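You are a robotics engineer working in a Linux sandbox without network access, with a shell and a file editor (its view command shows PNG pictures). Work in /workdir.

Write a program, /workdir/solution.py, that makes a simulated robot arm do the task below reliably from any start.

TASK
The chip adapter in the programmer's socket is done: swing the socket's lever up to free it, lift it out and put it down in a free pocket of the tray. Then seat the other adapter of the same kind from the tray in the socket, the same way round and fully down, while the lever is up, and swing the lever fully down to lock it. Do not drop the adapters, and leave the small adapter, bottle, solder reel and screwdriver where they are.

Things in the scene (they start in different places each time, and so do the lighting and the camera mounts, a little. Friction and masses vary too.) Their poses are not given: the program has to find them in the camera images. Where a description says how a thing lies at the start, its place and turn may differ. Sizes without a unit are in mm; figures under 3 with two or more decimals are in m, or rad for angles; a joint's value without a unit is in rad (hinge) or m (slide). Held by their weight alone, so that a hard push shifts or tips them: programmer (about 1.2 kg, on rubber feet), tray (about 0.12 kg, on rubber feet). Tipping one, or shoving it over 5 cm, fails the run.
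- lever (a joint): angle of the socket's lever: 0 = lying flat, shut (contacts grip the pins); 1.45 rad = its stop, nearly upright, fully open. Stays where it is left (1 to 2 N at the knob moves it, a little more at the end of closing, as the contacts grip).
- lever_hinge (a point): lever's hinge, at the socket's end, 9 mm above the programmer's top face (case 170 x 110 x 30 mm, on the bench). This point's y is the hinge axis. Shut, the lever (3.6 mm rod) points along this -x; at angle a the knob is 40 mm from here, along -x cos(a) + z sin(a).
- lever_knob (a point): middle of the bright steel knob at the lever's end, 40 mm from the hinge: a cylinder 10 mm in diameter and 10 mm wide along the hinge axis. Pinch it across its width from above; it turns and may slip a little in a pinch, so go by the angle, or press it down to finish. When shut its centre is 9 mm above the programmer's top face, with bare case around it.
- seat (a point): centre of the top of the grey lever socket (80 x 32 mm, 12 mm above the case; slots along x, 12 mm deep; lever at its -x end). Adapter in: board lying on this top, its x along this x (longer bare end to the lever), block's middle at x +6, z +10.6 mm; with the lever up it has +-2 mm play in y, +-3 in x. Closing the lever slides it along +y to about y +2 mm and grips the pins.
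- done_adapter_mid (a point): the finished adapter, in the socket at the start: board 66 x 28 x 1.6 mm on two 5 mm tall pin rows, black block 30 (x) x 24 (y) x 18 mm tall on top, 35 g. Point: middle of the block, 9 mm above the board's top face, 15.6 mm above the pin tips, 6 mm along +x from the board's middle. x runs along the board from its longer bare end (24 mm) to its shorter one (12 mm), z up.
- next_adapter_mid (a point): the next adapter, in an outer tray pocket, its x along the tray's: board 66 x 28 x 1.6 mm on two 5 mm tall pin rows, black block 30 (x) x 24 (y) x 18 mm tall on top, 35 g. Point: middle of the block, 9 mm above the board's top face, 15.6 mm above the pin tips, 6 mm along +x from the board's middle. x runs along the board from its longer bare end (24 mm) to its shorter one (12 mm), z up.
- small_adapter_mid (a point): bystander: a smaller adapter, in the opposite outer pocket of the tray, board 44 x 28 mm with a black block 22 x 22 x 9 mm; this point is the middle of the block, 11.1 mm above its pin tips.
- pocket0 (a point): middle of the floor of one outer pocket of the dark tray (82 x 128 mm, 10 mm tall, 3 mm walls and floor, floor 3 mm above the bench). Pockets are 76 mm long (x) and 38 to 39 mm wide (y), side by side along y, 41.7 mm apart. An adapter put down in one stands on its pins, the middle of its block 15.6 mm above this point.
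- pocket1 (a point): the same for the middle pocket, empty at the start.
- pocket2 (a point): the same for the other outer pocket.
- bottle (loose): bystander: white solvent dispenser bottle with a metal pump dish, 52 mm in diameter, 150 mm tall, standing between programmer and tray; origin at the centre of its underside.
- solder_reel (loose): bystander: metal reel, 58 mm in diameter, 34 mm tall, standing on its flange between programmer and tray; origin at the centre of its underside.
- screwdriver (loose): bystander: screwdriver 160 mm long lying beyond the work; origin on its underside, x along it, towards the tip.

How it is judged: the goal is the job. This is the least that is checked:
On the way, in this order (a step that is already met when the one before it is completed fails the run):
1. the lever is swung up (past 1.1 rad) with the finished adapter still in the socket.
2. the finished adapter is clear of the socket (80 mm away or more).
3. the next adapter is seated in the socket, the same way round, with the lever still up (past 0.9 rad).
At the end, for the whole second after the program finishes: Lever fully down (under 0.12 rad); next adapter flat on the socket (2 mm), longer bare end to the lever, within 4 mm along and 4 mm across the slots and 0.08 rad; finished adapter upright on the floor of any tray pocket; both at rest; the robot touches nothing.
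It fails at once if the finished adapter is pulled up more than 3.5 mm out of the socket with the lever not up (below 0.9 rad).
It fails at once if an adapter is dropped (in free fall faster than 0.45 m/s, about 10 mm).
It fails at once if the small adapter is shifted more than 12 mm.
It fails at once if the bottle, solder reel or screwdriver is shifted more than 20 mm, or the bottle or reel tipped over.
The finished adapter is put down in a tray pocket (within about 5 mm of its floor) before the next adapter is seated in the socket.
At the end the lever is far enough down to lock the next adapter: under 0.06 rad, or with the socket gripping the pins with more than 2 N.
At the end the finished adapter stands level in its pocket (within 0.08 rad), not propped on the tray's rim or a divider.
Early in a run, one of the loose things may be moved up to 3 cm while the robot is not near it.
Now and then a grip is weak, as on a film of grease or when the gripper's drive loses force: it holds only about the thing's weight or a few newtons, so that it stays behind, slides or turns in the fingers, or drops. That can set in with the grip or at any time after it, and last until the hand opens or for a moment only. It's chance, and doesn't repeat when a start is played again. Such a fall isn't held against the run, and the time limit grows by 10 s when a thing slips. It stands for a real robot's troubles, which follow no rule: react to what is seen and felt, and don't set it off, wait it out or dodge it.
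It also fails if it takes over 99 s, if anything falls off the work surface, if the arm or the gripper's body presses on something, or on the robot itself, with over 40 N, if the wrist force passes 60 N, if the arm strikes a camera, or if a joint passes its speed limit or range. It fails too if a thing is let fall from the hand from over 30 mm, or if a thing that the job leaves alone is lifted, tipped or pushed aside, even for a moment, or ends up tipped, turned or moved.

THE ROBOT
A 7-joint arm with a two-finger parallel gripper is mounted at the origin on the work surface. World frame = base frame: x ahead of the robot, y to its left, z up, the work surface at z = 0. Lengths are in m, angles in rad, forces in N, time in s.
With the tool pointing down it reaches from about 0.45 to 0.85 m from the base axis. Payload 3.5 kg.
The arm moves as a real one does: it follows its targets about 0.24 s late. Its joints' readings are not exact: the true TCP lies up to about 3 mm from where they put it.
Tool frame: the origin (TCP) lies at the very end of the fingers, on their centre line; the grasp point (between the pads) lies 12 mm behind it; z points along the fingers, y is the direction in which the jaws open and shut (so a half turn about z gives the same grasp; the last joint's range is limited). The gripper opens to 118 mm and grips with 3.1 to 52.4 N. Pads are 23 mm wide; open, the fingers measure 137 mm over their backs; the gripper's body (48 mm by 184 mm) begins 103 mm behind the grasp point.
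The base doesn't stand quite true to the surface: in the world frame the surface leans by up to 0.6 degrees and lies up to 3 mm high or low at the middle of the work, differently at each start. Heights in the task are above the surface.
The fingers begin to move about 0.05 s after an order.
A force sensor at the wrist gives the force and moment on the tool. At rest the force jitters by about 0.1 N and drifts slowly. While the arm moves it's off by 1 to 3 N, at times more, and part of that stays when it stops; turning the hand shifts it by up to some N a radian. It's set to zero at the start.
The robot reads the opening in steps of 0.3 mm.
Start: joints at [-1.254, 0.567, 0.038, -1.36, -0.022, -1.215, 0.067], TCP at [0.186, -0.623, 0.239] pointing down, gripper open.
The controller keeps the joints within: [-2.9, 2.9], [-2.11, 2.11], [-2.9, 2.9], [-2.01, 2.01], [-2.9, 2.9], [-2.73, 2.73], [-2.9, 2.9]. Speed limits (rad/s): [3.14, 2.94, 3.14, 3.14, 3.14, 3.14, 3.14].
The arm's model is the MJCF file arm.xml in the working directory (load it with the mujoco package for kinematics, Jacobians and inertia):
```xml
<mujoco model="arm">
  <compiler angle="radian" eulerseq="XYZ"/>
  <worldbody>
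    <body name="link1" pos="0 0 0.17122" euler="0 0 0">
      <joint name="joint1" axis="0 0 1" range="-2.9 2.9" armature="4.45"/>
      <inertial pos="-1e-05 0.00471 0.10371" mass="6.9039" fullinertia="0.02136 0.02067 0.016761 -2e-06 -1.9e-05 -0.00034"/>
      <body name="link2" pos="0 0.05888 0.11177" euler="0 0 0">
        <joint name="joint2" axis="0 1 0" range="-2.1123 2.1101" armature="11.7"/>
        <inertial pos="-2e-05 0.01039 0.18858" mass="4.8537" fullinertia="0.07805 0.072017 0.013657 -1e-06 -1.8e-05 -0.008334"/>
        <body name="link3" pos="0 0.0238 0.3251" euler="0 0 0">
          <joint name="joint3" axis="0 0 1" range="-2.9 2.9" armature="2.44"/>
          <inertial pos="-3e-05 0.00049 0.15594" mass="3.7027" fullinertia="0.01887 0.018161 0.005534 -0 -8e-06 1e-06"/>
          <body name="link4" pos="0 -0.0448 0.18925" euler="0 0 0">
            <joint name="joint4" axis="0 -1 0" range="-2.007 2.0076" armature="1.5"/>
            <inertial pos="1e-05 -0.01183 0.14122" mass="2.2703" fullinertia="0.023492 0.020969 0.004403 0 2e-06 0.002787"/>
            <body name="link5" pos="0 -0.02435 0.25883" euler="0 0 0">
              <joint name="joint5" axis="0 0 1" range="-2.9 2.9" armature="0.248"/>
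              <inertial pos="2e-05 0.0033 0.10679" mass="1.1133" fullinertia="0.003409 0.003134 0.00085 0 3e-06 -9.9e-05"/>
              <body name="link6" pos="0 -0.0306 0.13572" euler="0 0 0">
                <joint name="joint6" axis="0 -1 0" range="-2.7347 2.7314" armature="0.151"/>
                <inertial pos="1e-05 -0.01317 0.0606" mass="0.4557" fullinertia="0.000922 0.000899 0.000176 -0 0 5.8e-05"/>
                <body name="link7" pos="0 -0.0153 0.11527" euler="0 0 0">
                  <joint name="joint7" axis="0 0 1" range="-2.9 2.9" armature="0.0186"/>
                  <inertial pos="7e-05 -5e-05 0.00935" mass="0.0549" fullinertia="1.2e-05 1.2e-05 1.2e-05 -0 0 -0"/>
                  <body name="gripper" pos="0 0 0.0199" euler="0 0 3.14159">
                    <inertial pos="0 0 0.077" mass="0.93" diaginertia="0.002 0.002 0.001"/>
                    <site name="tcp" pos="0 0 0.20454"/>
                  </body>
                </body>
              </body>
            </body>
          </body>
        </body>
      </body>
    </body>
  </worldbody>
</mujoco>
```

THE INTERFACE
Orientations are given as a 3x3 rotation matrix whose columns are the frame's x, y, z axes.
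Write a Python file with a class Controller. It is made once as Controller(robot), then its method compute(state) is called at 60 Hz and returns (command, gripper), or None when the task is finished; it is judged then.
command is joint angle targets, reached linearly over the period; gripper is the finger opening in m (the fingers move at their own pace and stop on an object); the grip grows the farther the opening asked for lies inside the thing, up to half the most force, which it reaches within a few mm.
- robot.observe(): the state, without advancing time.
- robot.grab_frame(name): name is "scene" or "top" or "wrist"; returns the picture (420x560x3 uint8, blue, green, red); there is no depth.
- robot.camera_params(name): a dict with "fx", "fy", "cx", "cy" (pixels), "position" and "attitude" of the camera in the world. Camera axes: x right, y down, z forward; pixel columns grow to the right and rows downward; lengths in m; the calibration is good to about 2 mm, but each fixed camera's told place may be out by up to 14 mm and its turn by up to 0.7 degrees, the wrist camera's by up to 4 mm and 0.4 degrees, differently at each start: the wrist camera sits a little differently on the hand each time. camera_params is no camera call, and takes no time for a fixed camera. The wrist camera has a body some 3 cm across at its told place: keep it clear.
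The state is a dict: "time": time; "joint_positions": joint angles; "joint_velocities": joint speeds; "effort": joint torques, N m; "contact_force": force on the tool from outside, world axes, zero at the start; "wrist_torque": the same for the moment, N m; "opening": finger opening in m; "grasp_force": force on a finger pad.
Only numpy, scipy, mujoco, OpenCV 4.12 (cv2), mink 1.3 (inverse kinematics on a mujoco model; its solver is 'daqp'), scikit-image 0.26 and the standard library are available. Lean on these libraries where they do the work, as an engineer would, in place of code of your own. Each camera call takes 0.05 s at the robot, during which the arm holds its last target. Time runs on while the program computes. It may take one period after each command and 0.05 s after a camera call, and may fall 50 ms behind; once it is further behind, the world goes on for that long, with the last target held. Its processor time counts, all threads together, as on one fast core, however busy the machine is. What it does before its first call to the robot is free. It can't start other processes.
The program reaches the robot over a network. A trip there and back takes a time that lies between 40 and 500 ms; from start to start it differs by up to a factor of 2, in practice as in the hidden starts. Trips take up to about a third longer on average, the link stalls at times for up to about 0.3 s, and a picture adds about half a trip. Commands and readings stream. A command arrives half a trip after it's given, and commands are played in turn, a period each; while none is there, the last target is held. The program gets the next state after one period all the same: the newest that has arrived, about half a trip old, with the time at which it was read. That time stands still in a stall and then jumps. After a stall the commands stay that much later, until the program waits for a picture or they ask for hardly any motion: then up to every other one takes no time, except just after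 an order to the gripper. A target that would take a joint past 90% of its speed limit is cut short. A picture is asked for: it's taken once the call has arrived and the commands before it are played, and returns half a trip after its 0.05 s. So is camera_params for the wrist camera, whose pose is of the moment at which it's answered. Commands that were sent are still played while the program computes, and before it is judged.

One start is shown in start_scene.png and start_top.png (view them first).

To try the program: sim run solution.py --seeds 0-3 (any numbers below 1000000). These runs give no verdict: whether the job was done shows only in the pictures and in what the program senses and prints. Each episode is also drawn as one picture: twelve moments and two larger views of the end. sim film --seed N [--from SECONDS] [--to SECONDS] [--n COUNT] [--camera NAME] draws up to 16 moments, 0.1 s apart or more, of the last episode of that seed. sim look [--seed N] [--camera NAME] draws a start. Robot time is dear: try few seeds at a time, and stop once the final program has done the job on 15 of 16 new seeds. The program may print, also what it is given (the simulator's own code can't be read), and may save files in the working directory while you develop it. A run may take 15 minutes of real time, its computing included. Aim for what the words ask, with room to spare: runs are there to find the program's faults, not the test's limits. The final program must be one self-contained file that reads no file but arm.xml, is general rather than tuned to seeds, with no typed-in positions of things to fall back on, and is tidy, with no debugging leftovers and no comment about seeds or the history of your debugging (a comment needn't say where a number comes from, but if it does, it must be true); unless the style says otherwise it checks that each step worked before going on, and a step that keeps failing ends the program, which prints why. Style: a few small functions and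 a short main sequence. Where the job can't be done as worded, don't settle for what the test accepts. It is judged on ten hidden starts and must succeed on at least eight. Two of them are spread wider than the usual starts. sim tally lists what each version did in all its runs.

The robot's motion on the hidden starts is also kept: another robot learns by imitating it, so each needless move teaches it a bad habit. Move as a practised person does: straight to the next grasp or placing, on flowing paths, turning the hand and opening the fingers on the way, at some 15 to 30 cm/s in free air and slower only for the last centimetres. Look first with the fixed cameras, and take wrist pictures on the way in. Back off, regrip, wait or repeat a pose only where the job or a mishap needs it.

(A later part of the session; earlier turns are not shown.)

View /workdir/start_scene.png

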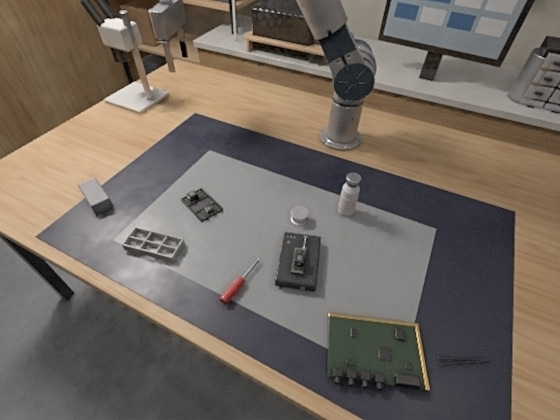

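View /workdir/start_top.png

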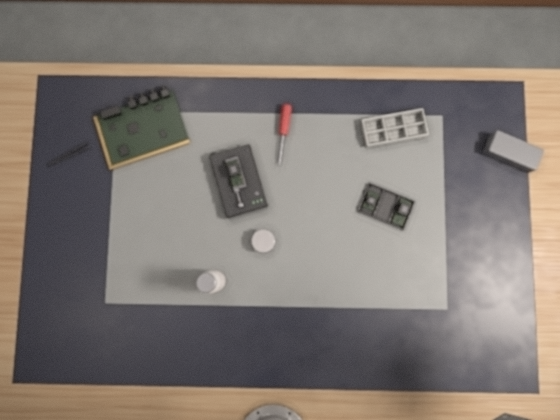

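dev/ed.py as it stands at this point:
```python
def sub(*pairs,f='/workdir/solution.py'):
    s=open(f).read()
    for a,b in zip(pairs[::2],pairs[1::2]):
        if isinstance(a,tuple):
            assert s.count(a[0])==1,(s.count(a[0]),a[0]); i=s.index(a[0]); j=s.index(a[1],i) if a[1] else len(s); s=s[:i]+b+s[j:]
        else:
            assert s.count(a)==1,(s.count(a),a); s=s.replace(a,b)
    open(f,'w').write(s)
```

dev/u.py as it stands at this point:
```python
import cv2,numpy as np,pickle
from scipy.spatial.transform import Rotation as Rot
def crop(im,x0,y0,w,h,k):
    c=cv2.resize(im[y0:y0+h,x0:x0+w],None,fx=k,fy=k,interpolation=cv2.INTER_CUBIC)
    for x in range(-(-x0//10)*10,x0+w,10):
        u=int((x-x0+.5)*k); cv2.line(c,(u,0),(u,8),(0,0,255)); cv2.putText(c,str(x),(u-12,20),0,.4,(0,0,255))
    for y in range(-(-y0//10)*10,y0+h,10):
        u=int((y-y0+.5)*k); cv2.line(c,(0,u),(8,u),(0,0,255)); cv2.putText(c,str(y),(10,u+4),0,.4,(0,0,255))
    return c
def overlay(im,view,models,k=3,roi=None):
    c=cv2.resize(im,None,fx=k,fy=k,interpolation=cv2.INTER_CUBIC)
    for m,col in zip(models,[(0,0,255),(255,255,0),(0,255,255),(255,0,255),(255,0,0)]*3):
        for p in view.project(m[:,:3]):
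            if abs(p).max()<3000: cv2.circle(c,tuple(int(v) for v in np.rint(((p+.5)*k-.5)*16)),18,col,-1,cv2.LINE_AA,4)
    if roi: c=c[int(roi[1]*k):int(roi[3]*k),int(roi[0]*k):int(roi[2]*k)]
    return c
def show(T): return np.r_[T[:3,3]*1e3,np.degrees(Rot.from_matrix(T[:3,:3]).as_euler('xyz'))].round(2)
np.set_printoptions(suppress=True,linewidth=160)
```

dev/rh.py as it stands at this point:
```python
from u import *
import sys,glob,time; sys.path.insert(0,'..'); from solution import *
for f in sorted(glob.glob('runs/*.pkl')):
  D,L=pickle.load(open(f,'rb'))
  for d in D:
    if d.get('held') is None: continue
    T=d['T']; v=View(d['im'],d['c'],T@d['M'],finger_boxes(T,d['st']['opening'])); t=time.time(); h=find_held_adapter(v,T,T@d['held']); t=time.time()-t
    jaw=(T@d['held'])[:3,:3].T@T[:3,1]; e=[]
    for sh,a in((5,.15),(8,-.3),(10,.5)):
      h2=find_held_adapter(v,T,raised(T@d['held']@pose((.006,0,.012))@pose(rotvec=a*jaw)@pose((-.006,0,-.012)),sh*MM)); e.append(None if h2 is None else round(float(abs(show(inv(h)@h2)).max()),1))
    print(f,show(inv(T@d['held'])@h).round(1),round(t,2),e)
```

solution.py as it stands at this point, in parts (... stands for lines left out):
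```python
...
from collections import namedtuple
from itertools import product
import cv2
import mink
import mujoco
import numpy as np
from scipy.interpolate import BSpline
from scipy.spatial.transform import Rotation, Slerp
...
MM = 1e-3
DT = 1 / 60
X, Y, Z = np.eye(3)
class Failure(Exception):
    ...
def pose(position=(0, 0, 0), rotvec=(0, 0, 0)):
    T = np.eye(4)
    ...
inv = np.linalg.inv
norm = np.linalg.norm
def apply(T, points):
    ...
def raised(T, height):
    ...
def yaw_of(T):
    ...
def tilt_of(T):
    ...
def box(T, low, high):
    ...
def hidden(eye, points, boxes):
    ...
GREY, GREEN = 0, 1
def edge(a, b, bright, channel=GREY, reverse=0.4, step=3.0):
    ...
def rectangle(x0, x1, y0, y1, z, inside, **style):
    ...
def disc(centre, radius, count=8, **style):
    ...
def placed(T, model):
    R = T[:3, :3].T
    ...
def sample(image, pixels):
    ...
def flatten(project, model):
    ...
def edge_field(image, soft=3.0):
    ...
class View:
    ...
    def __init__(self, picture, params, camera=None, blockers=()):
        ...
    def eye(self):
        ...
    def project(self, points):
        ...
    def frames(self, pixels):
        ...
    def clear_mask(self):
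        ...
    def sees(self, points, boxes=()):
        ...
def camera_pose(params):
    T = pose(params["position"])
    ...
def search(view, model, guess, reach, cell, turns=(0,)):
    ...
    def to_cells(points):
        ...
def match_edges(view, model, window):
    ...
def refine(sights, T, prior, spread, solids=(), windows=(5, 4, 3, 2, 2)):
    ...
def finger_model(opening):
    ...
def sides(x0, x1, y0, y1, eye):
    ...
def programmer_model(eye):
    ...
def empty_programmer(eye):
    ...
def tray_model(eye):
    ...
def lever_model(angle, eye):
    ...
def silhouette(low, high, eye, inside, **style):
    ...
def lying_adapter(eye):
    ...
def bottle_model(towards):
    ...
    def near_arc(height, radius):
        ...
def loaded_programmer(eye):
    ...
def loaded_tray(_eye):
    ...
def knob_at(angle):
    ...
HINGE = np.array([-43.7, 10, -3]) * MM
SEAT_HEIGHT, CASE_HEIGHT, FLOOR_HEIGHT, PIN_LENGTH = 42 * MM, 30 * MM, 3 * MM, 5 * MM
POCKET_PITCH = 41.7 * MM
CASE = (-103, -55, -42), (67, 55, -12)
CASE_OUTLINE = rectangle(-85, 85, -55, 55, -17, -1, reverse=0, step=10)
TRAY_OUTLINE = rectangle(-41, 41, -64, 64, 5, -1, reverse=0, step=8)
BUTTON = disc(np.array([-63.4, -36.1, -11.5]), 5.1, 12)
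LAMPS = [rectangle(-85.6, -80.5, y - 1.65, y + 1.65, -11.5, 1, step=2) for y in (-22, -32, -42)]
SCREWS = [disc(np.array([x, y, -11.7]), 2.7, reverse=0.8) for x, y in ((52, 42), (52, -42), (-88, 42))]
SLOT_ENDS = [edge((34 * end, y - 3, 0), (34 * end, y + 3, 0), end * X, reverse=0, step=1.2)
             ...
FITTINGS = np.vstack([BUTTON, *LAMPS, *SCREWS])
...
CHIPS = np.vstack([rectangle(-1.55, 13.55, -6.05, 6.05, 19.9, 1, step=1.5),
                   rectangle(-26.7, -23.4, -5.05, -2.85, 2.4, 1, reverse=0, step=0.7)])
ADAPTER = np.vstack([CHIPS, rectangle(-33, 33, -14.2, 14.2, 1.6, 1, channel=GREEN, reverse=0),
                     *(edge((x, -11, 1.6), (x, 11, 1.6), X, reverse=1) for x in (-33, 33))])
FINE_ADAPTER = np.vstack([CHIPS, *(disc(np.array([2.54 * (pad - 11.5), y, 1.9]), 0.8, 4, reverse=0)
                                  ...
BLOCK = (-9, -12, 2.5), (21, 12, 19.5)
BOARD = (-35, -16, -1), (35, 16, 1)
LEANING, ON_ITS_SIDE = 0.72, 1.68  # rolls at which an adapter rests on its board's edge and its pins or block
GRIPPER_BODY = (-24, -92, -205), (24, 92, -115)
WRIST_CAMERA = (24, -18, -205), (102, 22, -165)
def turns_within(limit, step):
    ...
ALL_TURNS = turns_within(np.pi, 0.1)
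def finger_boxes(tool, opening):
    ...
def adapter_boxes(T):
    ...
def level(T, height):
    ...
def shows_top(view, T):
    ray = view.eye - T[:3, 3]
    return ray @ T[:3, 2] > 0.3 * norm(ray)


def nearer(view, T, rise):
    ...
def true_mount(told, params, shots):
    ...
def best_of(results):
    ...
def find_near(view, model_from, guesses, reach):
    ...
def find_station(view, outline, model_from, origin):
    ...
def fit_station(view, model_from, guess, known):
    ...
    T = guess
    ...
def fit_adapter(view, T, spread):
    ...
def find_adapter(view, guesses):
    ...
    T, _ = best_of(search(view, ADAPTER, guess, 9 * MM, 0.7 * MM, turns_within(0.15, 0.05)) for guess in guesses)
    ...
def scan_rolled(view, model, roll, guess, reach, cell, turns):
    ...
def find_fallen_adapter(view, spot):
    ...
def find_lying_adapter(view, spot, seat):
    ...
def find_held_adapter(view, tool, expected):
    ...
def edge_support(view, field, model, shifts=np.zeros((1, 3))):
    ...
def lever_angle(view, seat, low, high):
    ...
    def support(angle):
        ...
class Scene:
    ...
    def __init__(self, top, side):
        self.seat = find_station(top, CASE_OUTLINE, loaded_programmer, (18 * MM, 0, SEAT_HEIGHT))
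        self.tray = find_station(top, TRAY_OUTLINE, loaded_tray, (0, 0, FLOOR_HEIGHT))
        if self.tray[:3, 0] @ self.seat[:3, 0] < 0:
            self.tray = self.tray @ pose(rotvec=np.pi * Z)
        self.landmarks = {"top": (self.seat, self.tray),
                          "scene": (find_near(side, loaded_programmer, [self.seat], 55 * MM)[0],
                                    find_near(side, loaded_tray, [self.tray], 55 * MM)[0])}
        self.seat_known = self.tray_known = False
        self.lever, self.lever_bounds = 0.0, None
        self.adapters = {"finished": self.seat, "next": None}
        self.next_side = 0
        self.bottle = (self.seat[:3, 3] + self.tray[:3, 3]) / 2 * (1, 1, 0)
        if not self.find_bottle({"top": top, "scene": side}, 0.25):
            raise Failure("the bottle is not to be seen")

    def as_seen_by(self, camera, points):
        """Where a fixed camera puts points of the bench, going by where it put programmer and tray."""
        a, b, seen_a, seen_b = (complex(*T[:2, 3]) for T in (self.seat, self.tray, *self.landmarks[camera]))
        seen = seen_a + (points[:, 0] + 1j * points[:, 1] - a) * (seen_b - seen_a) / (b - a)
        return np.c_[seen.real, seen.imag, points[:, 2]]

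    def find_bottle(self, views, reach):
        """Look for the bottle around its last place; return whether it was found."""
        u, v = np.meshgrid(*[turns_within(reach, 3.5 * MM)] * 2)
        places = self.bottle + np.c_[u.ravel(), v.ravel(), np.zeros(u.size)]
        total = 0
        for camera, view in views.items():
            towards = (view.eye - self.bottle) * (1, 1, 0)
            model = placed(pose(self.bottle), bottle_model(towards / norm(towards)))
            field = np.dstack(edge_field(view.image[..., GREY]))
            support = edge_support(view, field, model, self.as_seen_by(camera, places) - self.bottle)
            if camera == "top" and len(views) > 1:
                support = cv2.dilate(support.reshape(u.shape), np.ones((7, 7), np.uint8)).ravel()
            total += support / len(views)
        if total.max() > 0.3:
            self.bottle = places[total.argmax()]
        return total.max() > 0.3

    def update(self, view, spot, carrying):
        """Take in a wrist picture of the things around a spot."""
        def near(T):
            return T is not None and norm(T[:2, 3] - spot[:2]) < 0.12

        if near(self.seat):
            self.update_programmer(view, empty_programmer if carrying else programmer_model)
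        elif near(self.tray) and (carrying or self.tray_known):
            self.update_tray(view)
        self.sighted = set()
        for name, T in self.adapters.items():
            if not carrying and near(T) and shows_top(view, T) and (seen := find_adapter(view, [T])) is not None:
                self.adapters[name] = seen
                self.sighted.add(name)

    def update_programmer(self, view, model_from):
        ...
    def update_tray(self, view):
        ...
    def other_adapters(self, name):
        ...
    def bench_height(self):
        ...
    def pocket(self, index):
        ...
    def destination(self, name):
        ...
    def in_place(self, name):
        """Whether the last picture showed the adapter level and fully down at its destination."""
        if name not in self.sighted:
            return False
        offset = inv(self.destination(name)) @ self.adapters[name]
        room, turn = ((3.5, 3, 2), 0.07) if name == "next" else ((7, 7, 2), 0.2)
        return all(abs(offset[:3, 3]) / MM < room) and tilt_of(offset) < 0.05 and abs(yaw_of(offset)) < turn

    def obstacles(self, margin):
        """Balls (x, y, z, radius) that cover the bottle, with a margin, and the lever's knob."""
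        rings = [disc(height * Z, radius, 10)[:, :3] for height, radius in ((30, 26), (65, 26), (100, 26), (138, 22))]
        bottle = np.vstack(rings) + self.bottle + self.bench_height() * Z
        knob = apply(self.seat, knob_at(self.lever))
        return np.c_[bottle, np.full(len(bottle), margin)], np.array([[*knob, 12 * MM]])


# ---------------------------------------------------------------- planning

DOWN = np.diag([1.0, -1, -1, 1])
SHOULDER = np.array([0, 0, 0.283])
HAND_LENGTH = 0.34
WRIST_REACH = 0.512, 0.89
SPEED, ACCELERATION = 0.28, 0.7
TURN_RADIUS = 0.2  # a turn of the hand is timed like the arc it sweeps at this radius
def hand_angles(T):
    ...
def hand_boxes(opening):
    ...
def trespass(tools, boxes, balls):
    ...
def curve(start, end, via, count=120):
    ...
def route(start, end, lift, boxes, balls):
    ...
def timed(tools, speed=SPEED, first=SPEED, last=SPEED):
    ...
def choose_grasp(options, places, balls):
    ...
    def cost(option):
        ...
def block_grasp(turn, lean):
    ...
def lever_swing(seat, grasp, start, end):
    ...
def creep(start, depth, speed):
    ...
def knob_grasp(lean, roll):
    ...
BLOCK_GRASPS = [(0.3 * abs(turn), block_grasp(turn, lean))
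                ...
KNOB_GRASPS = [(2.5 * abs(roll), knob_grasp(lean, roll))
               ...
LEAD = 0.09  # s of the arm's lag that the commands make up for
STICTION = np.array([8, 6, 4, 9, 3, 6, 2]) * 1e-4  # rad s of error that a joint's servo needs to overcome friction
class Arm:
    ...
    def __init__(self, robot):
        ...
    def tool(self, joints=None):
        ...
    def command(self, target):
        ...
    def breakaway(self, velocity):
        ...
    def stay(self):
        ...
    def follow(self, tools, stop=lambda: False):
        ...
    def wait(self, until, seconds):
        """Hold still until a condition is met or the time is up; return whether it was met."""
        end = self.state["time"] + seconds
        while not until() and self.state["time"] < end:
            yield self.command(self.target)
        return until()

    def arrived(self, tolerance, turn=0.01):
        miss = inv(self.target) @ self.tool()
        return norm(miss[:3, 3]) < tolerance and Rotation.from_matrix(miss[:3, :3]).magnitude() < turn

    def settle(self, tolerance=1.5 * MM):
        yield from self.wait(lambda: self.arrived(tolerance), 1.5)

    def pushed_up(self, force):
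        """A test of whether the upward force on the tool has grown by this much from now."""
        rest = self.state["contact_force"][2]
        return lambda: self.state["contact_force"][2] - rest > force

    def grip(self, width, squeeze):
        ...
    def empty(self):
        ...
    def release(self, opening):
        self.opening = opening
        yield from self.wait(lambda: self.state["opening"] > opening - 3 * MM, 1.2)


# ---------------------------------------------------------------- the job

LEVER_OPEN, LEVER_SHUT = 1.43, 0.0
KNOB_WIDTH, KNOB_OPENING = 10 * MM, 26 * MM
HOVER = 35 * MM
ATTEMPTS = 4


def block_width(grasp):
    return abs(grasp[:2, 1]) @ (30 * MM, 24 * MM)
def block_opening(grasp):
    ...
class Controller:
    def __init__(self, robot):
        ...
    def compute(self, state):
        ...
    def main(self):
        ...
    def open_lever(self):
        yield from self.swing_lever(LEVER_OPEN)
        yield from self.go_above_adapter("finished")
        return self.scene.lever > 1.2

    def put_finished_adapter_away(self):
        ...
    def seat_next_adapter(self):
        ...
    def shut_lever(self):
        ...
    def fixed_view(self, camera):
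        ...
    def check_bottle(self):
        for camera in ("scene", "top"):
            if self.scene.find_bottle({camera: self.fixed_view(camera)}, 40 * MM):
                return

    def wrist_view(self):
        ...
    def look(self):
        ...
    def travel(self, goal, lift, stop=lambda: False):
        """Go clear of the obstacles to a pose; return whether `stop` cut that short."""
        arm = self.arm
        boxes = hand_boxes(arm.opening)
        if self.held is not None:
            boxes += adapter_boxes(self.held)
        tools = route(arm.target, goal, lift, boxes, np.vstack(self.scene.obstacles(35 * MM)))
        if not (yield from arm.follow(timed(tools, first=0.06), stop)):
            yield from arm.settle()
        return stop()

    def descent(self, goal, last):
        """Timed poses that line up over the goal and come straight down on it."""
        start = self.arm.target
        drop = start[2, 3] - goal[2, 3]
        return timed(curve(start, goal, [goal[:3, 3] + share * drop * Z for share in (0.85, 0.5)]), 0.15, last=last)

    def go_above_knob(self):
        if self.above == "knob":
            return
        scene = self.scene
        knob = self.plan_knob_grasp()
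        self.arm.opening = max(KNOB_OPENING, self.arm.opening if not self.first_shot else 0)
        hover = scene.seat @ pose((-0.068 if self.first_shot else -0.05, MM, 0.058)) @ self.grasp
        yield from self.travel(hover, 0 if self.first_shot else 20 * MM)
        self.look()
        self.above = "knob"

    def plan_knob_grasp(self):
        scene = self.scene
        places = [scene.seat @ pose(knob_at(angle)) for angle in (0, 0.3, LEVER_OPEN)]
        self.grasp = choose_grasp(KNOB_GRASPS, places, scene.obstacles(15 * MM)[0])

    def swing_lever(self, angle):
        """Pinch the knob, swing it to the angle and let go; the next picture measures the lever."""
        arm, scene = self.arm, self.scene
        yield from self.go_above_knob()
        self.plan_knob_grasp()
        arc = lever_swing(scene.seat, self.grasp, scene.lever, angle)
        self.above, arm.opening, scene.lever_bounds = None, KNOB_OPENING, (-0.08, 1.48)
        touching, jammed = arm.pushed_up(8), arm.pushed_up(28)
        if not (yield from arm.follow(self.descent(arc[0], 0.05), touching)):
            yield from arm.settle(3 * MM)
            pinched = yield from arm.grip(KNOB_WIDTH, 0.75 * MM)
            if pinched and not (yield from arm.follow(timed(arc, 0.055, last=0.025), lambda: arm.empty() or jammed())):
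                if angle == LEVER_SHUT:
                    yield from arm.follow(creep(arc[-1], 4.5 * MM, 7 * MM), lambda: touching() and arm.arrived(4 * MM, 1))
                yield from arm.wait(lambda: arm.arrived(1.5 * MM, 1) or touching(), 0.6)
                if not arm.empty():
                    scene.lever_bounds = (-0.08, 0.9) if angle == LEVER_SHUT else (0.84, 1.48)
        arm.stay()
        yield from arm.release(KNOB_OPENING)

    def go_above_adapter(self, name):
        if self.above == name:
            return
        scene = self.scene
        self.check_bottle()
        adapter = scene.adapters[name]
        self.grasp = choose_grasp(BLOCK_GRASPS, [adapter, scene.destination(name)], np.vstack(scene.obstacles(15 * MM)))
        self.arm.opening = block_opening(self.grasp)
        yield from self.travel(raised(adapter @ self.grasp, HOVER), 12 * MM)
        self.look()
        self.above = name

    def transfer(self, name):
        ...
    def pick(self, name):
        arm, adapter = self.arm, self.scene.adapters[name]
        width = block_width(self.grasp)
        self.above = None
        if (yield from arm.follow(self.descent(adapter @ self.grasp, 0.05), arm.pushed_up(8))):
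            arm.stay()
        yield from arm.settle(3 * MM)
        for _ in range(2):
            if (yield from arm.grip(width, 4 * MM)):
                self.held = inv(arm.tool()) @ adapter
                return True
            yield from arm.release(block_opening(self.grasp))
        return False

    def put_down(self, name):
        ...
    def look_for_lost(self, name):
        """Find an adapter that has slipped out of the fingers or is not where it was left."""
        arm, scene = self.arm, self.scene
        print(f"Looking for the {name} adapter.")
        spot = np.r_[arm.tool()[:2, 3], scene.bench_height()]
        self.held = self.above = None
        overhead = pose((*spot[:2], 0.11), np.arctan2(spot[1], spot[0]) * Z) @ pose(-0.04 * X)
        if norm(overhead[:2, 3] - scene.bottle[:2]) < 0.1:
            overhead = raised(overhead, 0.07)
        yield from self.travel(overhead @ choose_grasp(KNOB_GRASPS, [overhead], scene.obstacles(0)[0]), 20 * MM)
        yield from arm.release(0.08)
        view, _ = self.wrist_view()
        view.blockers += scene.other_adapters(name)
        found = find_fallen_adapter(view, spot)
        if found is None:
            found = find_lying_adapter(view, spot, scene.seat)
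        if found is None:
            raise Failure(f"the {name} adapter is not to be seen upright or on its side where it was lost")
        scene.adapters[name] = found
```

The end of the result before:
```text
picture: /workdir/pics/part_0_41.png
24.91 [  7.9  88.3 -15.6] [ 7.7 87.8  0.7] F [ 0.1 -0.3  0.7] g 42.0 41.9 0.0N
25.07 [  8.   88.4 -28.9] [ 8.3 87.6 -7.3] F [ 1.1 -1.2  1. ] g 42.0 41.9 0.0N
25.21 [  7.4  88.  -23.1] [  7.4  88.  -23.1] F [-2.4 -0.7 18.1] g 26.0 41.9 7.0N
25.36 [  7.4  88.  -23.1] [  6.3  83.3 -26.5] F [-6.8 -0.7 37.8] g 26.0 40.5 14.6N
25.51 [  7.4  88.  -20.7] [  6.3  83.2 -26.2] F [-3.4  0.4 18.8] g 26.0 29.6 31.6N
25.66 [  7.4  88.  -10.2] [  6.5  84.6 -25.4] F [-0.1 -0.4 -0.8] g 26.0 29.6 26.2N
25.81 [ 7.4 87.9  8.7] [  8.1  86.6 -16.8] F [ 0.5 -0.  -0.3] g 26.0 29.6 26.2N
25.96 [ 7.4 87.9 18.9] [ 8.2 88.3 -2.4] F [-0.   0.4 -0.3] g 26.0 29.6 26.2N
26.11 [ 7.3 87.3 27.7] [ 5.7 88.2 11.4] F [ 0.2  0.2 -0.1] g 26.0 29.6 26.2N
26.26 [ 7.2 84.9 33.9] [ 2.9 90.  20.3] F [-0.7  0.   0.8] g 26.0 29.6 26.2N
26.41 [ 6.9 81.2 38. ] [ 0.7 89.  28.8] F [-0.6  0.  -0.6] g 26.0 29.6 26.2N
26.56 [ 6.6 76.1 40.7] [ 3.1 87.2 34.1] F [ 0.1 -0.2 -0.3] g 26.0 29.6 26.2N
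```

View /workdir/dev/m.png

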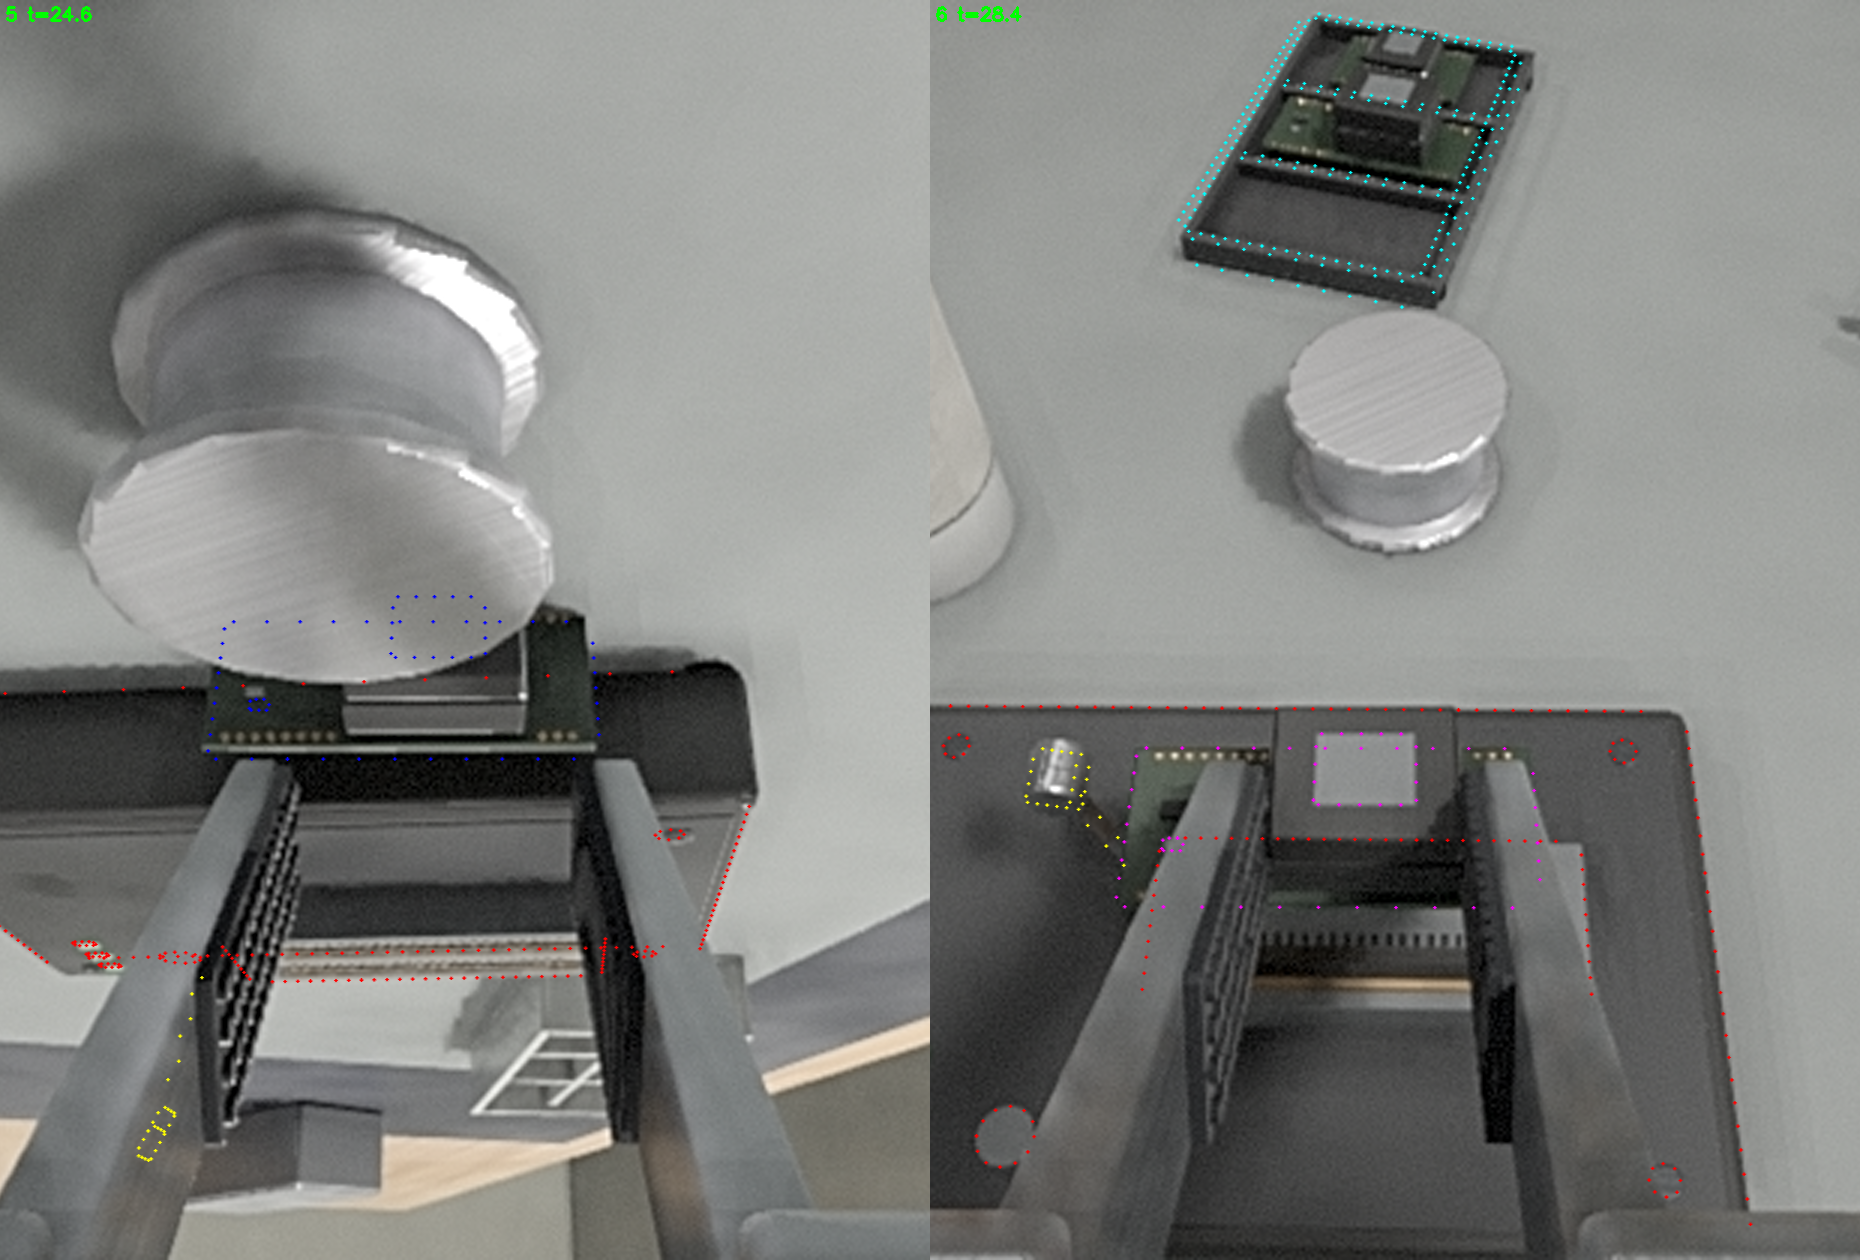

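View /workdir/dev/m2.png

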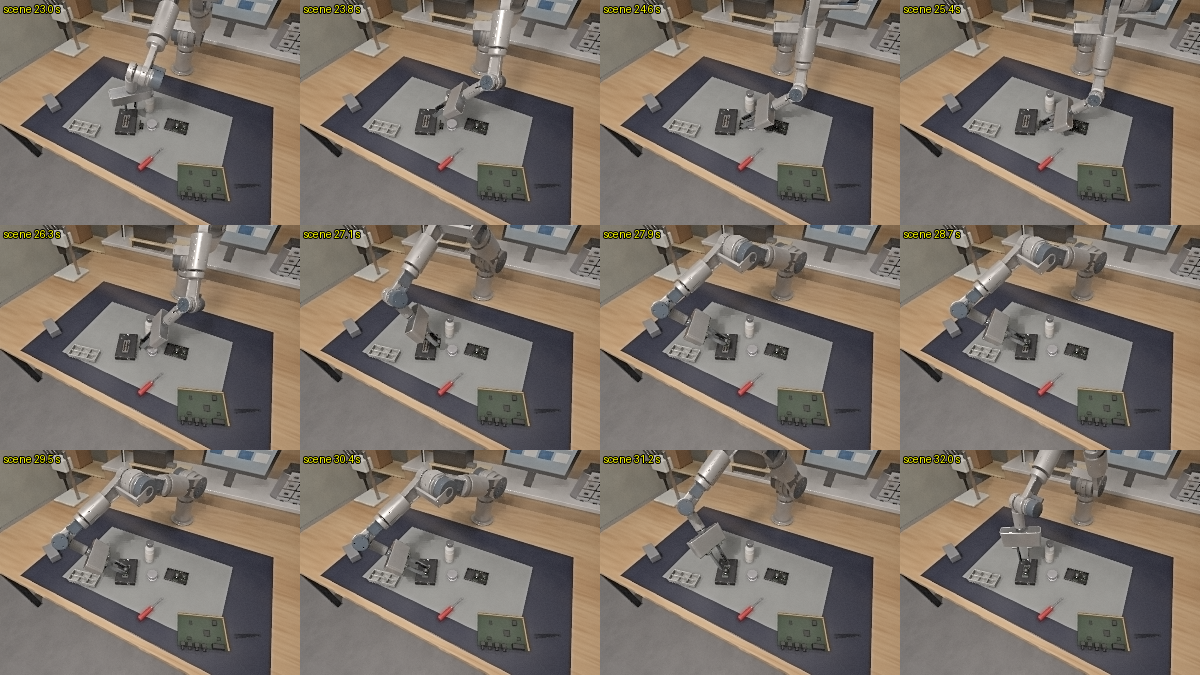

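```bash
cd /workdir/dev; python - <<'E'
from ed import sub
sub('def descent(self, goal, last):','def descent(self, goal, last, speed=0.15):','(0.85, 0.5)]), 0.15, last=last)','(0.85, 0.5)]), speed, last=last)',
'''        if (yield from arm.follow(self.descent(adapter @ self.grasp, 0.05), arm.pushed_up(8))):''','''        speed = 0.15 if tilt_of(adapter) < 0.1 else 0.02
        if (yield from arm.follow(self.descent(adapter @ self.grasp, 0.05, speed), arm.pushed_up(5))):''',
'''        def near(T):
            return T is not None and norm(T[:2, 3] - spot[:2]) < 0.12
''','''        def near(T):
            return T is not None and norm(T[:2, 3] - spot[:2]) < 0.12 and shows_top(view, T)
''','near(T) and shows_top(view, T) and (seen','near(T) and (seen','> 0.3 * norm(ray)','> 0.45 * norm(ray)',
'''        yield from self.swing_lever(LEVER_OPEN)
''','''        if not (yield from self.swing_lever(LEVER_OPEN)):
            return False
''',
('    def go_above_knob','    def go_above_adapter'),'''    def go_above_knob(self):
        if self.above == "knob":
            return
        scene = self.scene
        arriving = not scene.seat_known
        if arriving:
            self.arm.opening = KNOB_OPENING
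        hover = scene.seat @ pose((-0.068 if arriving else -0.05, MM, 0.058)) @ self.knob_grasp()
        yield from self.travel(hover, 0 if arriving else 20 * MM)
        self.look()
        if arriving and norm(scene.bottle[:2] - hover[:2, 3]) < 0.18:
            self.check_bottle()
        self.above = "knob"

    def knob_grasp(self):
        places = [self.scene.seat @ pose(knob_at(angle)) for angle in (0, 0.3, LEVER_OPEN)]
        return choose_grasp(KNOB_GRASPS, places, self.scene.bottle_balls(15 * MM))

    def swing_lever(self, angle):
        """Pinch the knob, swing it to the angle and let go; return whether it was held throughout."""
        arm, scene = self.arm, self.scene
        yield from self.go_above_knob()
        arc = lever_swing(scene.seat, self.knob_grasp(), scene.lever, angle)
        self.above, arm.opening, scene.lever_bounds = None, KNOB_OPENING, ANY_ANGLE
        touching, jammed = arm.pushed_up(8), arm.pushed_up(28)
        swung = False
        if not (yield from arm.follow(self.descent(arc[0], 0.05), touching)):
            yield from arm.settle(3 * MM)
            if (yield from arm.grip(KNOB_WIDTH, 0.75 * MM)):
                swung = not (yield from arm.follow(timed(arc, 0.055, last=0.025), lambda: arm.empty() or jammed()))
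            elif arm.empty():  # a low and a high knob can look alike
                scene.lever_bounds = LOW_ANGLES if scene.lever > 0.7 else HIGH_ANGLES
        if swung:
            if angle == LEVER_SHUT:
                yield from arm.follow(creep(arc[-1], 4.5 * MM, 7 * MM), lambda: touching() and arm.behind() < 4 * MM)
            yield from arm.wait(lambda: touching() or arm.behind() < 2 * MM, 0.6)
            swung = not arm.empty()
        if swung:
            scene.lever_bounds = LOW_ANGLES if angle == LEVER_SHUT else HIGH_ANGLES
        arm.stay()
        yield from arm.release(KNOB_OPENING)
        return swung

''',
('    def arrived','    def pushed_up'),'''    def behind(self):
        return norm((self.target - self.tool())[:3, 3])

    def settle(self, tolerance=1.5 * MM):
        def arrived():
            turn = Rotation.from_matrix((inv(self.target) @ self.tool())[:3, :3]).magnitude()
            return self.behind() < tolerance and turn < 0.01

        yield from self.wait(arrived, 1.5)

''',
'KNOB_WIDTH, KNOB_OPENING =','ANY_ANGLE, LOW_ANGLES, HIGH_ANGLES = (-0.08, 1.48), (-0.08, 0.7), (0.7, 1.48)\nKNOB_WIDTH, KNOB_OPENING =',
('    def obstacles','# ---------------------------------------------------------------- planning'),'''    def bottle_balls(self, margin):
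        """Balls (x, y, z, radius) that cover the bottle with a margin."""
        rings = [disc(height * Z, radius, 10)[:, :3] for height, radius in ((30, 26), (65, 26), (100, 26), (138, 22))]
        centres = np.vstack(rings) + self.bottle + self.bench_height() * Z
        return np.c_[centres, np.full(len(centres), margin)]

    def obstacles(self, margin):
        """Balls for the bottle and the lever's knob; all else is lower than the hand's routes."""
        return np.vstack([self.bottle_balls(margin), [*apply(self.seat, knob_at(self.lever)), 12 * MM]])


''',
'np.vstack(self.scene.obstacles(35 * MM))','self.scene.obstacles((35 if self.scene.seat_known else 65) * MM)',
'np.vstack(scene.obstacles(15 * MM))','scene.obstacles(15 * MM)','scene.obstacles(0)[0]','scene.bottle_balls(0)',
'def find_bottle(self, views, reach):','def find_bottle(self, views, reach, needed):',
'''        if total.max() > 0.3:
            self.bottle = places[total.argmax()]
        return total.max() > 0.3''','''        if total.max() > needed:
            self.bottle = places[total.argmax()]
        return total.max() > needed''','"scene": side}, 0.25)','"scene": side}, 0.25, 0.3)','(camera)}, 40 * MM)','(camera)}, 45 * MM, 0.4)')
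E
cat > rb.py <<'E'
from u import *
import sys,glob; sys.path.insert(0,'..'); from solution import *
import solution as S
es=S.edge_support
def es2(*a): r=es(*a); print('%.2f'%r.max(),end=' '); return r
S.edge_support=es2
for f in sorted(glob.glob('runs/*.pkl')):
  D,L=pickle.load(open(f,'rb')); s=Scene.__new__(Scene); print('\n',f,end=' ')
  for d in D[2:]:
    if 'after' in d: s.__dict__=pickle.loads(d['after'])
    if d['n']!='wrist': b=s.bottle.copy(); print(d['n'],end=' '); s.find_bottle({d['n']:View(d['im'],d['c'])},.045,.4); print(((s.bottle-b)*1e3)[:2].round(),end=' ')
E
python rb.py; sed -n '/^# -* perception/,$p' ../solution.py | head -330; wc ../solution.py; awk 'length>120{print FILENAME": "FNR}' ../solution.py
```

```text

 runs/394223.pkl scene 0.57 [-7. -4.] scene 0.56 [7. 4.] scene 0.48 [-7. -4.] 
 runs/399607.pkl scene 0.73 [11.  0.] scene 0.70 [4. 0.] 
 runs/407651.pkl scene 0.54 [  7. -18.] scene 0.54 [ 4. -4.] scene 0.54 [0. 4.] 
 runs/413437.pkl scene 0.57 [-4.  7.] scene 0.58 [ 0. -3.] 
 runs/416254.pkl scene 0.59 [ 7. -4.] scene 0.60 [0. 4.] 
 runs/416981.pkl scene 0.49 [-21.  14.] scene 0.41 [3. 0.] 
 runs/419041.pkl scene 0.57 [ 0. 10.] scene 0.53 [0. 0.] 
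 runs/423649.pkl scene 0.45 [18. 14.] scene 0.60 [-4. -3.] 
 runs/425217.pkl scene 0.59 [-11.   0.] scene 0.60 [0. 0.] scene 0.59 [4. 0.] 
 runs/426731.pkl scene 0.55 [-11.   0.] scene 0.54 [4. 0.] 
 runs/431344.pkl scene 0.53 [ 0. -3.] scene 0.34 [0. 0.] 
 runs/447504.pkl scene 0.52 [0. 0.] scene 0.49 [-4.  0.] scene 0.38 [0. 0.] # ---------------------------------------------------------------- perception

def turns_within(limit, step):
    return step * np.arange(-round(limit / step), round(limit / step) + 1)


ALL_TURNS = turns_within(np.pi, 0.1)


def finger_boxes(tool, opening):
    half = opening / MM / 2
    return [box(tool, (-12, side * (half - 0.5), 1), (12, side * (half + 12), -115)) for side in (-1, 1)]


def adapter_boxes(T):
    return [box(T, *BLOCK), box(T, *BOARD)]


def level(T, height):
    return pose((*T[:2, 3], height), yaw_of(T) * Z)


def shows_top(view, T):
    ray = view.eye - T[:3, 3]
    return ray @ T[:3, 2] > 0.45 * norm(ray)


def nearer(view, T, rise):
    """The pose moved along the line of sight until it is higher by `rise`."""
    ray = view.eye - T[:3, 3]
    return pose(ray * rise / ray[2]) @ T


def true_mount(told, params, shots):
    """The wrist camera's pose on the hand, from (picture, opening) shots of the fingers."""
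    sights = [(View(picture, params, told), finger_model(opening)) for picture, opening in shots]
    hand, _ = search(*sights[0], pose(), 7 * MM, 0.7 * MM)
    hand, agreement = refine(sights, hand, pose(), [3 * MM] * 3 + [0.002] * 3)
    if agreement < 0.4:
        raise Failure("the wrist camera does not show the fingers where they should be")
    return inv(hand) @ told


def best_of(results):
    return max(results, key=lambda result: result[1])


def find_near(view, model_from, guesses, reach):
    """The best pose and score, in a fixed camera's picture, of a model that depends on the eye."""
    return best_of(search(view, model_from(apply(inv(guess), view.eye)), guess, reach, 2 * MM, turns_within(0.12, 0.03))
                   for guess in guesses)


def find_station(view, outline, model_from, origin):
    """Search the arm's reach from above for a dark outline that has the model's details in it.

    origin is the model's, from the outline's middle on the bench. The find is masked in the view.
    """
    known, results = view.blockers, []
    size = abs(outline[:, :2]).max(0) / MM + 5
    for _ in range(5):
        middle, _ = search(view, outline, pose((0.58, 0, origin[2])), (0.28, 0.52), 5 * MM, turns_within(1.6, 0.08))
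        ways_round = [middle @ pose(rotvec=turn * Z) @ pose(origin[0] * X) for turn in (0, np.pi)]
        footprint = box(middle, (*-size, -1), (*size, 0))
        results.append((*find_near(view, model_from, ways_round, 24 * MM), footprint))
        view.blockers = [*view.blockers, footprint]
        if results[-1][1] > 0.48:
            break
    T, score, footprint = best_of(results)
    if score < 0.35:
        raise Failure("programmer and tray are not both in the picture from above")
    view.blockers = [*known, footprint]
    return T


def fit_station(view, model_from, guess, known):
    """The pose of the programmer or tray in a wrist picture, or None.

    If the guess is `known` from an earlier wrist picture, it is only touched up, or else kept.
    """
    T = guess
    if not known:
        model = model_from(apply(inv(T), view.eye))
        T, _ = search(view, model, T, 45 * MM, 1.5 * MM, turns_within(0.15, 0.03))
    model = model_from(apply(inv(T), view.eye))
    results = []
    for rise in (0, -2, 2) if known else (0, -3, 3, -6, 6, -9, 9):
        start, _ = search(view, model, nearer(view, T, rise * MM), (3.5 if known else 7) * MM, 0.7 * MM)
        results.append(refine([(view, model)], start, level(start, start[2, 3]),
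                              [0.002, 0.002, 0.003, 0.004, 0.004, 0.1], windows=(3, 3, 2, 2)))
    T, agreement = best_of(results)
    if agreement > (0.6 if known else 0.45):
        return T
    return guess if known else None


def fit_adapter(view, T, spread):
    """Fit an adapter by its board, then by its solder pads; return pose and agreement."""
    rough, _ = refine([(view, ADAPTER)], T, T, spread, [BLOCK])
    results = []
    for start in (rough, T, nearer(view, rough, 3.5 * MM), nearer(view, rough, -3.5 * MM)):  # the pads repeat
        fine, pads = refine([(view, FINE_ADAPTER)], start, T, spread, [BLOCK], (2, 2, 1.5))
        _, outline = refine([(view, ADAPTER)], fine, fine, [1e-4] * 6, [BLOCK], (2,))
        results.append((fine, 0.65 * pads + 0.35 * outline))
    return best_of(results)


def find_adapter(view, guesses):
    """The pose of an adapter that stands near one of the guesses, or None."""
    T, _ = best_of(search(view, ADAPTER, guess, 9 * MM, 0.7 * MM, turns_within(0.15, 0.05)) for guess in guesses)
    free, agreement = fit_adapter(view, T, [0.01, 0.01, 0.004, 0.1, 0.1, 0.2])
    if agreement < 0.55:
        return None
    if abs(free[2, 3] - T[2, 3]) < 2.5 * MM and tilt_of(free) < 0.06:
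        return fit_adapter(view, T, [0.01, 0.01, 0.0001, 0.002, 0.002, 0.2])[0]
    return free


def scan_rolled(view, model, roll, guess, reach, cell, turns):
    """Search in a level plane for a model that is rolled about its x axis."""
    rolled = pose(rotvec=roll * X)
    T, score = search(view, placed(rolled, model), guess, reach, cell, turns)
    return T @ rolled, score


def find_fallen_adapter(view, spot):
    """The pose of an adapter that stands or leans near a spot on the bench, or None."""
    best, spread = (None, 0.75), [0.01, 0.01, 0.01, 0.3, 0.3, 0.2]
    for roll, height in product((0, -LEANING, LEANING), (9 * MM, SEAT_HEIGHT - 3 * MM)):
        rough, _ = scan_rolled(view, ADAPTER[::2], roll, pose(spot + height * Z), 0.12, 1.7 * MM, ALL_TURNS)
        guesses = [rough @ pose(rotvec=(*tilt, 0)) @ pose(rotvec=turn * Z)
                   for turn, *tilt in product((0, np.pi), (0, -0.25, 0.25), (0, -0.2, 0.2))]
        nearby = [search(view, ADAPTER, guess, 7 * MM, MM) for guess in guesses if shows_top(view, guess)]
        for T, _ in sorted(nearby, key=lambda result: -result[1])[:3]:
            best = best_of([best, fit_adapter(view, fit_adapter(view, T, spread)[0], spread)])
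        if best[1] > 0.8:
            break
    return best[0]


def find_lying_adapter(view, spot, seat):
    """The pose of an adapter on its side near a spot, on the bench or the programmer, or None."""
    rough, _ = best_of(scan_rolled(view, lying_adapter(0.3 * side * Y + aside * Z), side * ON_ITS_SIDE,
                                   pose(spot + 14 * MM * Z), 0.12, 1.7 * MM, ALL_TURNS)
                       for side, aside in product((-1, 1), (-0.1, 0.1)))
    if hidden(view.eye, rough[None, :3, 3], [box(seat, *CASE)])[0]:
        rough = nearer(view, rough, CASE_HEIGHT)
    results = []
    for turn, roll in product((0, np.pi), (-ON_ITS_SIDE, ON_ITS_SIDE)):
        guess = level(rough, rough[2, 3]) @ pose(rotvec=turn * Z)
        model = lying_adapter(apply(inv(guess @ pose(rotvec=roll * X)), view.eye))
        results.append(scan_rolled(view, model, roll, guess, 15 * MM, 0.7 * MM, turns_within(0.15, 0.02)))
    T, score = best_of(results)
    return T if score > 0.36 else None


def find_held_adapter(view, tool, expected):
    """The pose of the adapter in the fingers, where it may have slid or turned, or None."""
    jaw = expected[:3, :3].T @ tool[:3, 1]
    spread = np.r_[(4 - 3 * abs(jaw)) * MM, 0.01 + 0.1 * abs(jaw)]
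    pivot = pose((6 * MM, 0, 12 * MM))
    results = [fit_adapter(view, expected, spread)]
    for turn in sorted(turns_within(0.6, 0.12), key=abs):
        if best_of(results)[1] > 0.88:
            break
        turned = raised(expected @ pivot @ pose(rotvec=turn * jaw) @ inv(pivot), -4 * MM)
        results.append(fit_adapter(view, search(view, ADAPTER, turned, 10 * MM, 0.7 * MM)[0], spread))
    T, agreement = best_of(results)
    return T if agreement > 0.5 else None


def edge_support(view, field, model, shifts=np.zeros((1, 3))):
    """How well the picture's edges bear out a model, for each shift of it."""
    _, normal = flatten(view.project, model)
    pixels = view.project(model[:, :3] + shifts[:, None])
    along = (sample(field, pixels) * normal).sum(2) * view.frames(pixels)
    return np.maximum(along, -model[:, 10] * along).mean(1)


def lever_angle(view, seat, low, high):
    """The lever's angle between two bounds."""
    field = np.dstack(edge_field(view.image[..., GREY], soft=8))
    eye = apply(inv(seat), view.eye)

    def support(angle):
        return edge_support(view, field, placed(seat, lever_model(angle, eye)))[0]

    rough = max(np.arange(low, high + 0.01, 0.04), key=support)
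    return np.clip(max(rough + turns_within(0.03, 0.01), key=support), 0, 1.45)


class Scene:
    """What is known of the things on the bench."""

    def __init__(self, top, side):
        self.seat = find_station(top, CASE_OUTLINE, loaded_programmer, (18 * MM, 0, SEAT_HEIGHT))
        self.tray = find_station(top, TRAY_OUTLINE, loaded_tray, (0, 0, FLOOR_HEIGHT))
        if self.tray[:3, 0] @ self.seat[:3, 0] < 0:
            self.tray = self.tray @ pose(rotvec=np.pi * Z)
        self.landmarks = {"top": (self.seat, self.tray),
                          "scene": (find_near(side, loaded_programmer, [self.seat], 55 * MM)[0],
                                    find_near(side, loaded_tray, [self.tray], 55 * MM)[0])}
        self.seat_known = self.tray_known = False
        self.lever, self.lever_bounds = 0.0, None
        self.adapters = {"finished": self.seat, "next": None}
        self.next_side = 0
        self.bottle = (self.seat[:3, 3] + self.tray[:3, 3]) / 2 * (1, 1, 0)
        if not self.find_bottle({"top": top, "scene": side}, 0.25, 0.3):
            raise Failure("the bottle is not to be seen")

    def as_seen_by(self, camera, points):
        """Where a fixed camera puts points of the bench, going by where it put programmer and tray."""
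        a, b, seen_a, seen_b = (complex(*T[:2, 3]) for T in (self.seat, self.tray, *self.landmarks[camera]))
        seen = seen_a + (points[:, 0] + 1j * points[:, 1] - a) * (seen_b - seen_a) / (b - a)
        return np.c_[seen.real, seen.imag, points[:, 2]]

    def find_bottle(self, views, reach, needed):
        """Look for the bottle around its last place; return whether it was found."""
        u, v = np.meshgrid(*[turns_within(reach, 3.5 * MM)] * 2)
        places = self.bottle + np.c_[u.ravel(), v.ravel(), np.zeros(u.size)]
        total = 0
        for camera, view in views.items():
            towards = (view.eye - self.bottle) * (1, 1, 0)
            model = placed(pose(self.bottle), bottle_model(towards / norm(towards)))
            field = np.dstack(edge_field(view.image[..., GREY]))
            support = edge_support(view, field, model, self.as_seen_by(camera, places) - self.bottle)
            if camera == "top" and len(views) > 1:
                support = cv2.dilate(support.reshape(u.shape), np.ones((7, 7), np.uint8)).ravel()
            total += support / len(views)
        if total.max() > needed:
            self.bottle = places[total.argmax()]
        return total.max() > needed

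    def update(self, view, spot, carrying):
        """Take in a wrist picture of the things around a spot."""
        def near(T):
            return T is not None and norm(T[:2, 3] - spot[:2]) < 0.12 and shows_top(view, T)

        if near(self.seat):
            self.update_programmer(view, empty_programmer if carrying else programmer_model)
        elif near(self.tray) and (carrying or self.tray_known):
            self.update_tray(view)
        self.sighted = set()
        for name, T in self.adapters.items():
            if not carrying and near(T) and (seen := find_adapter(view, [T])) is not None:
                self.adapters[name] = seen
                self.sighted.add(name)

    def update_programmer(self, view, model_from):
        seat = fit_station(view, model_from, self.seat, self.seat_known)
        if seat is None:
            raise Failure("the programmer is not in the wrist picture")
        if not self.seat_known:
            self.tray = pose(seat[:3, 3] - self.seat[:3, 3]) @ self.tray
            self.bottle = self.bottle + (seat[:3, 3] - self.seat[:3, 3]) * (1, 1, 0)
            self.adapters["finished"] = seat @ pose(2 * MM * Y)
        self.seat, self.seat_known = seat, True
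        if self.lever_bounds:
            self.lever, self.lever_bounds = lever_angle(view, seat, *self.lever_bounds), None

    def update_tray(self, view):
        tray = fit_station(view, tray_model, self.tray, self.tray_known)
        if tray is None:
            raise Failure("the tray is not in the wrist picture")
        self.tray, self.tray_known = tray, True
        if self.adapters["next"] is None:
            guesses = [self.pocket(side) @ pose(rotvec=turn * Z) for side, turn in product((-1, 1), (0, np.pi))]
            self.adapters["next"] = find_adapter(view, guesses)
            if self.adapters["next"] is None:
                raise Failure("the next adapter is in neither of the tray's outer pockets")
            self.next_side = np.sign((inv(tray) @ self.adapters["next"])[1, 3])

    def other_adapters(self, name):
        """Boxes around the adapters in the tray that are not the named one."""
        pockets = (-1, 1) if name == "finished" else (0, -self.next_side)
        return [part for pocket in pockets for part in adapter_boxes(self.pocket(pocket))]

    def bench_height(self):
        return self.seat[2, 3] - SEAT_HEIGHT

    def pocket(self, index):
        """The pose of an adapter that stands in a pocket; the middle pocket is 0."""
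        return self.tray @ pose((0, index * POCKET_PITCH, PIN_LENGTH))

    def destination(self, name):
        """The socket, or the middle pocket, a little off centre to leave room beside the next adapter."""
        return self.seat if name == "next" else self.pocket(0) @ pose(-self.next_side * MM * Y)

    def in_place(self, name):
        """Whether the last picture showed the adapter level and fully down at its destination."""
        if name not in self.sighted:
            return False
        offset = inv(self.destination(name)) @ self.adapters[name]
        room, turn = ((3.5, 3, 2), 0.07) if name == "next" else ((7, 7, 2), 0.2)
        return all(abs(offset[:3, 3]) / MM < room) and tilt_of(offset) < 0.05 and abs(yaw_of(offset)) < turn

    def bottle_balls(self, margin):
        """Balls (x, y, z, radius) that cover the bottle with a margin."""
        rings = [disc(height * Z, radius, 10)[:, :3] for height, radius in ((30, 26), (65, 26), (100, 26), (138, 22))]
        centres = np.vstack(rings) + self.bottle + self.bench_height() * Z
        return np.c_[centres, np.full(len(centres), margin)]

    def obstacles(self, margin):
        """Balls for the bottle and the lever's knob; all else is lower than the hand's routes."""
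        return np.vstack([self.bottle_balls(margin), [*apply(self.seat, knob_at(self.lever)), 12 * MM]])


# ---------------------------------------------------------------- planning

DOWN = np.diag([1.0, -1, -1, 1])
SHOULDER = np.array([0, 0, 0.283])
HAND_LENGTH = 0.34
WRIST_REACH = 0.512, 0.89
SPEED, ACCELERATION = 0.28, 0.7
TURN_RADIUS = 0.2  # a turn of the hand is timed like the arc it sweeps at this radius


def hand_angles(T):
    """Yaw, pitch and roll from pointing down, with the yaw taken around the arm's heading."""
    angles = Rotation.from_matrix((T @ DOWN)[:3, :3]).as_euler("ZYX")
    heading = np.arctan2(T[1, 3], T[0, 3])
    angles[0] = heading + (angles[0] - heading + np.pi) % (2 * np.pi) - np.pi
    return angles


def hand_boxes(opening):
    tool = np.eye(4)
    return [box(tool, *GRIPPER_BODY), box(tool, *WRIST_CAMERA), *finger_boxes(tool, opening)]


 1186  7000 54353 ../solution.py
../solution.py: 300
../solution.py: 1129
```

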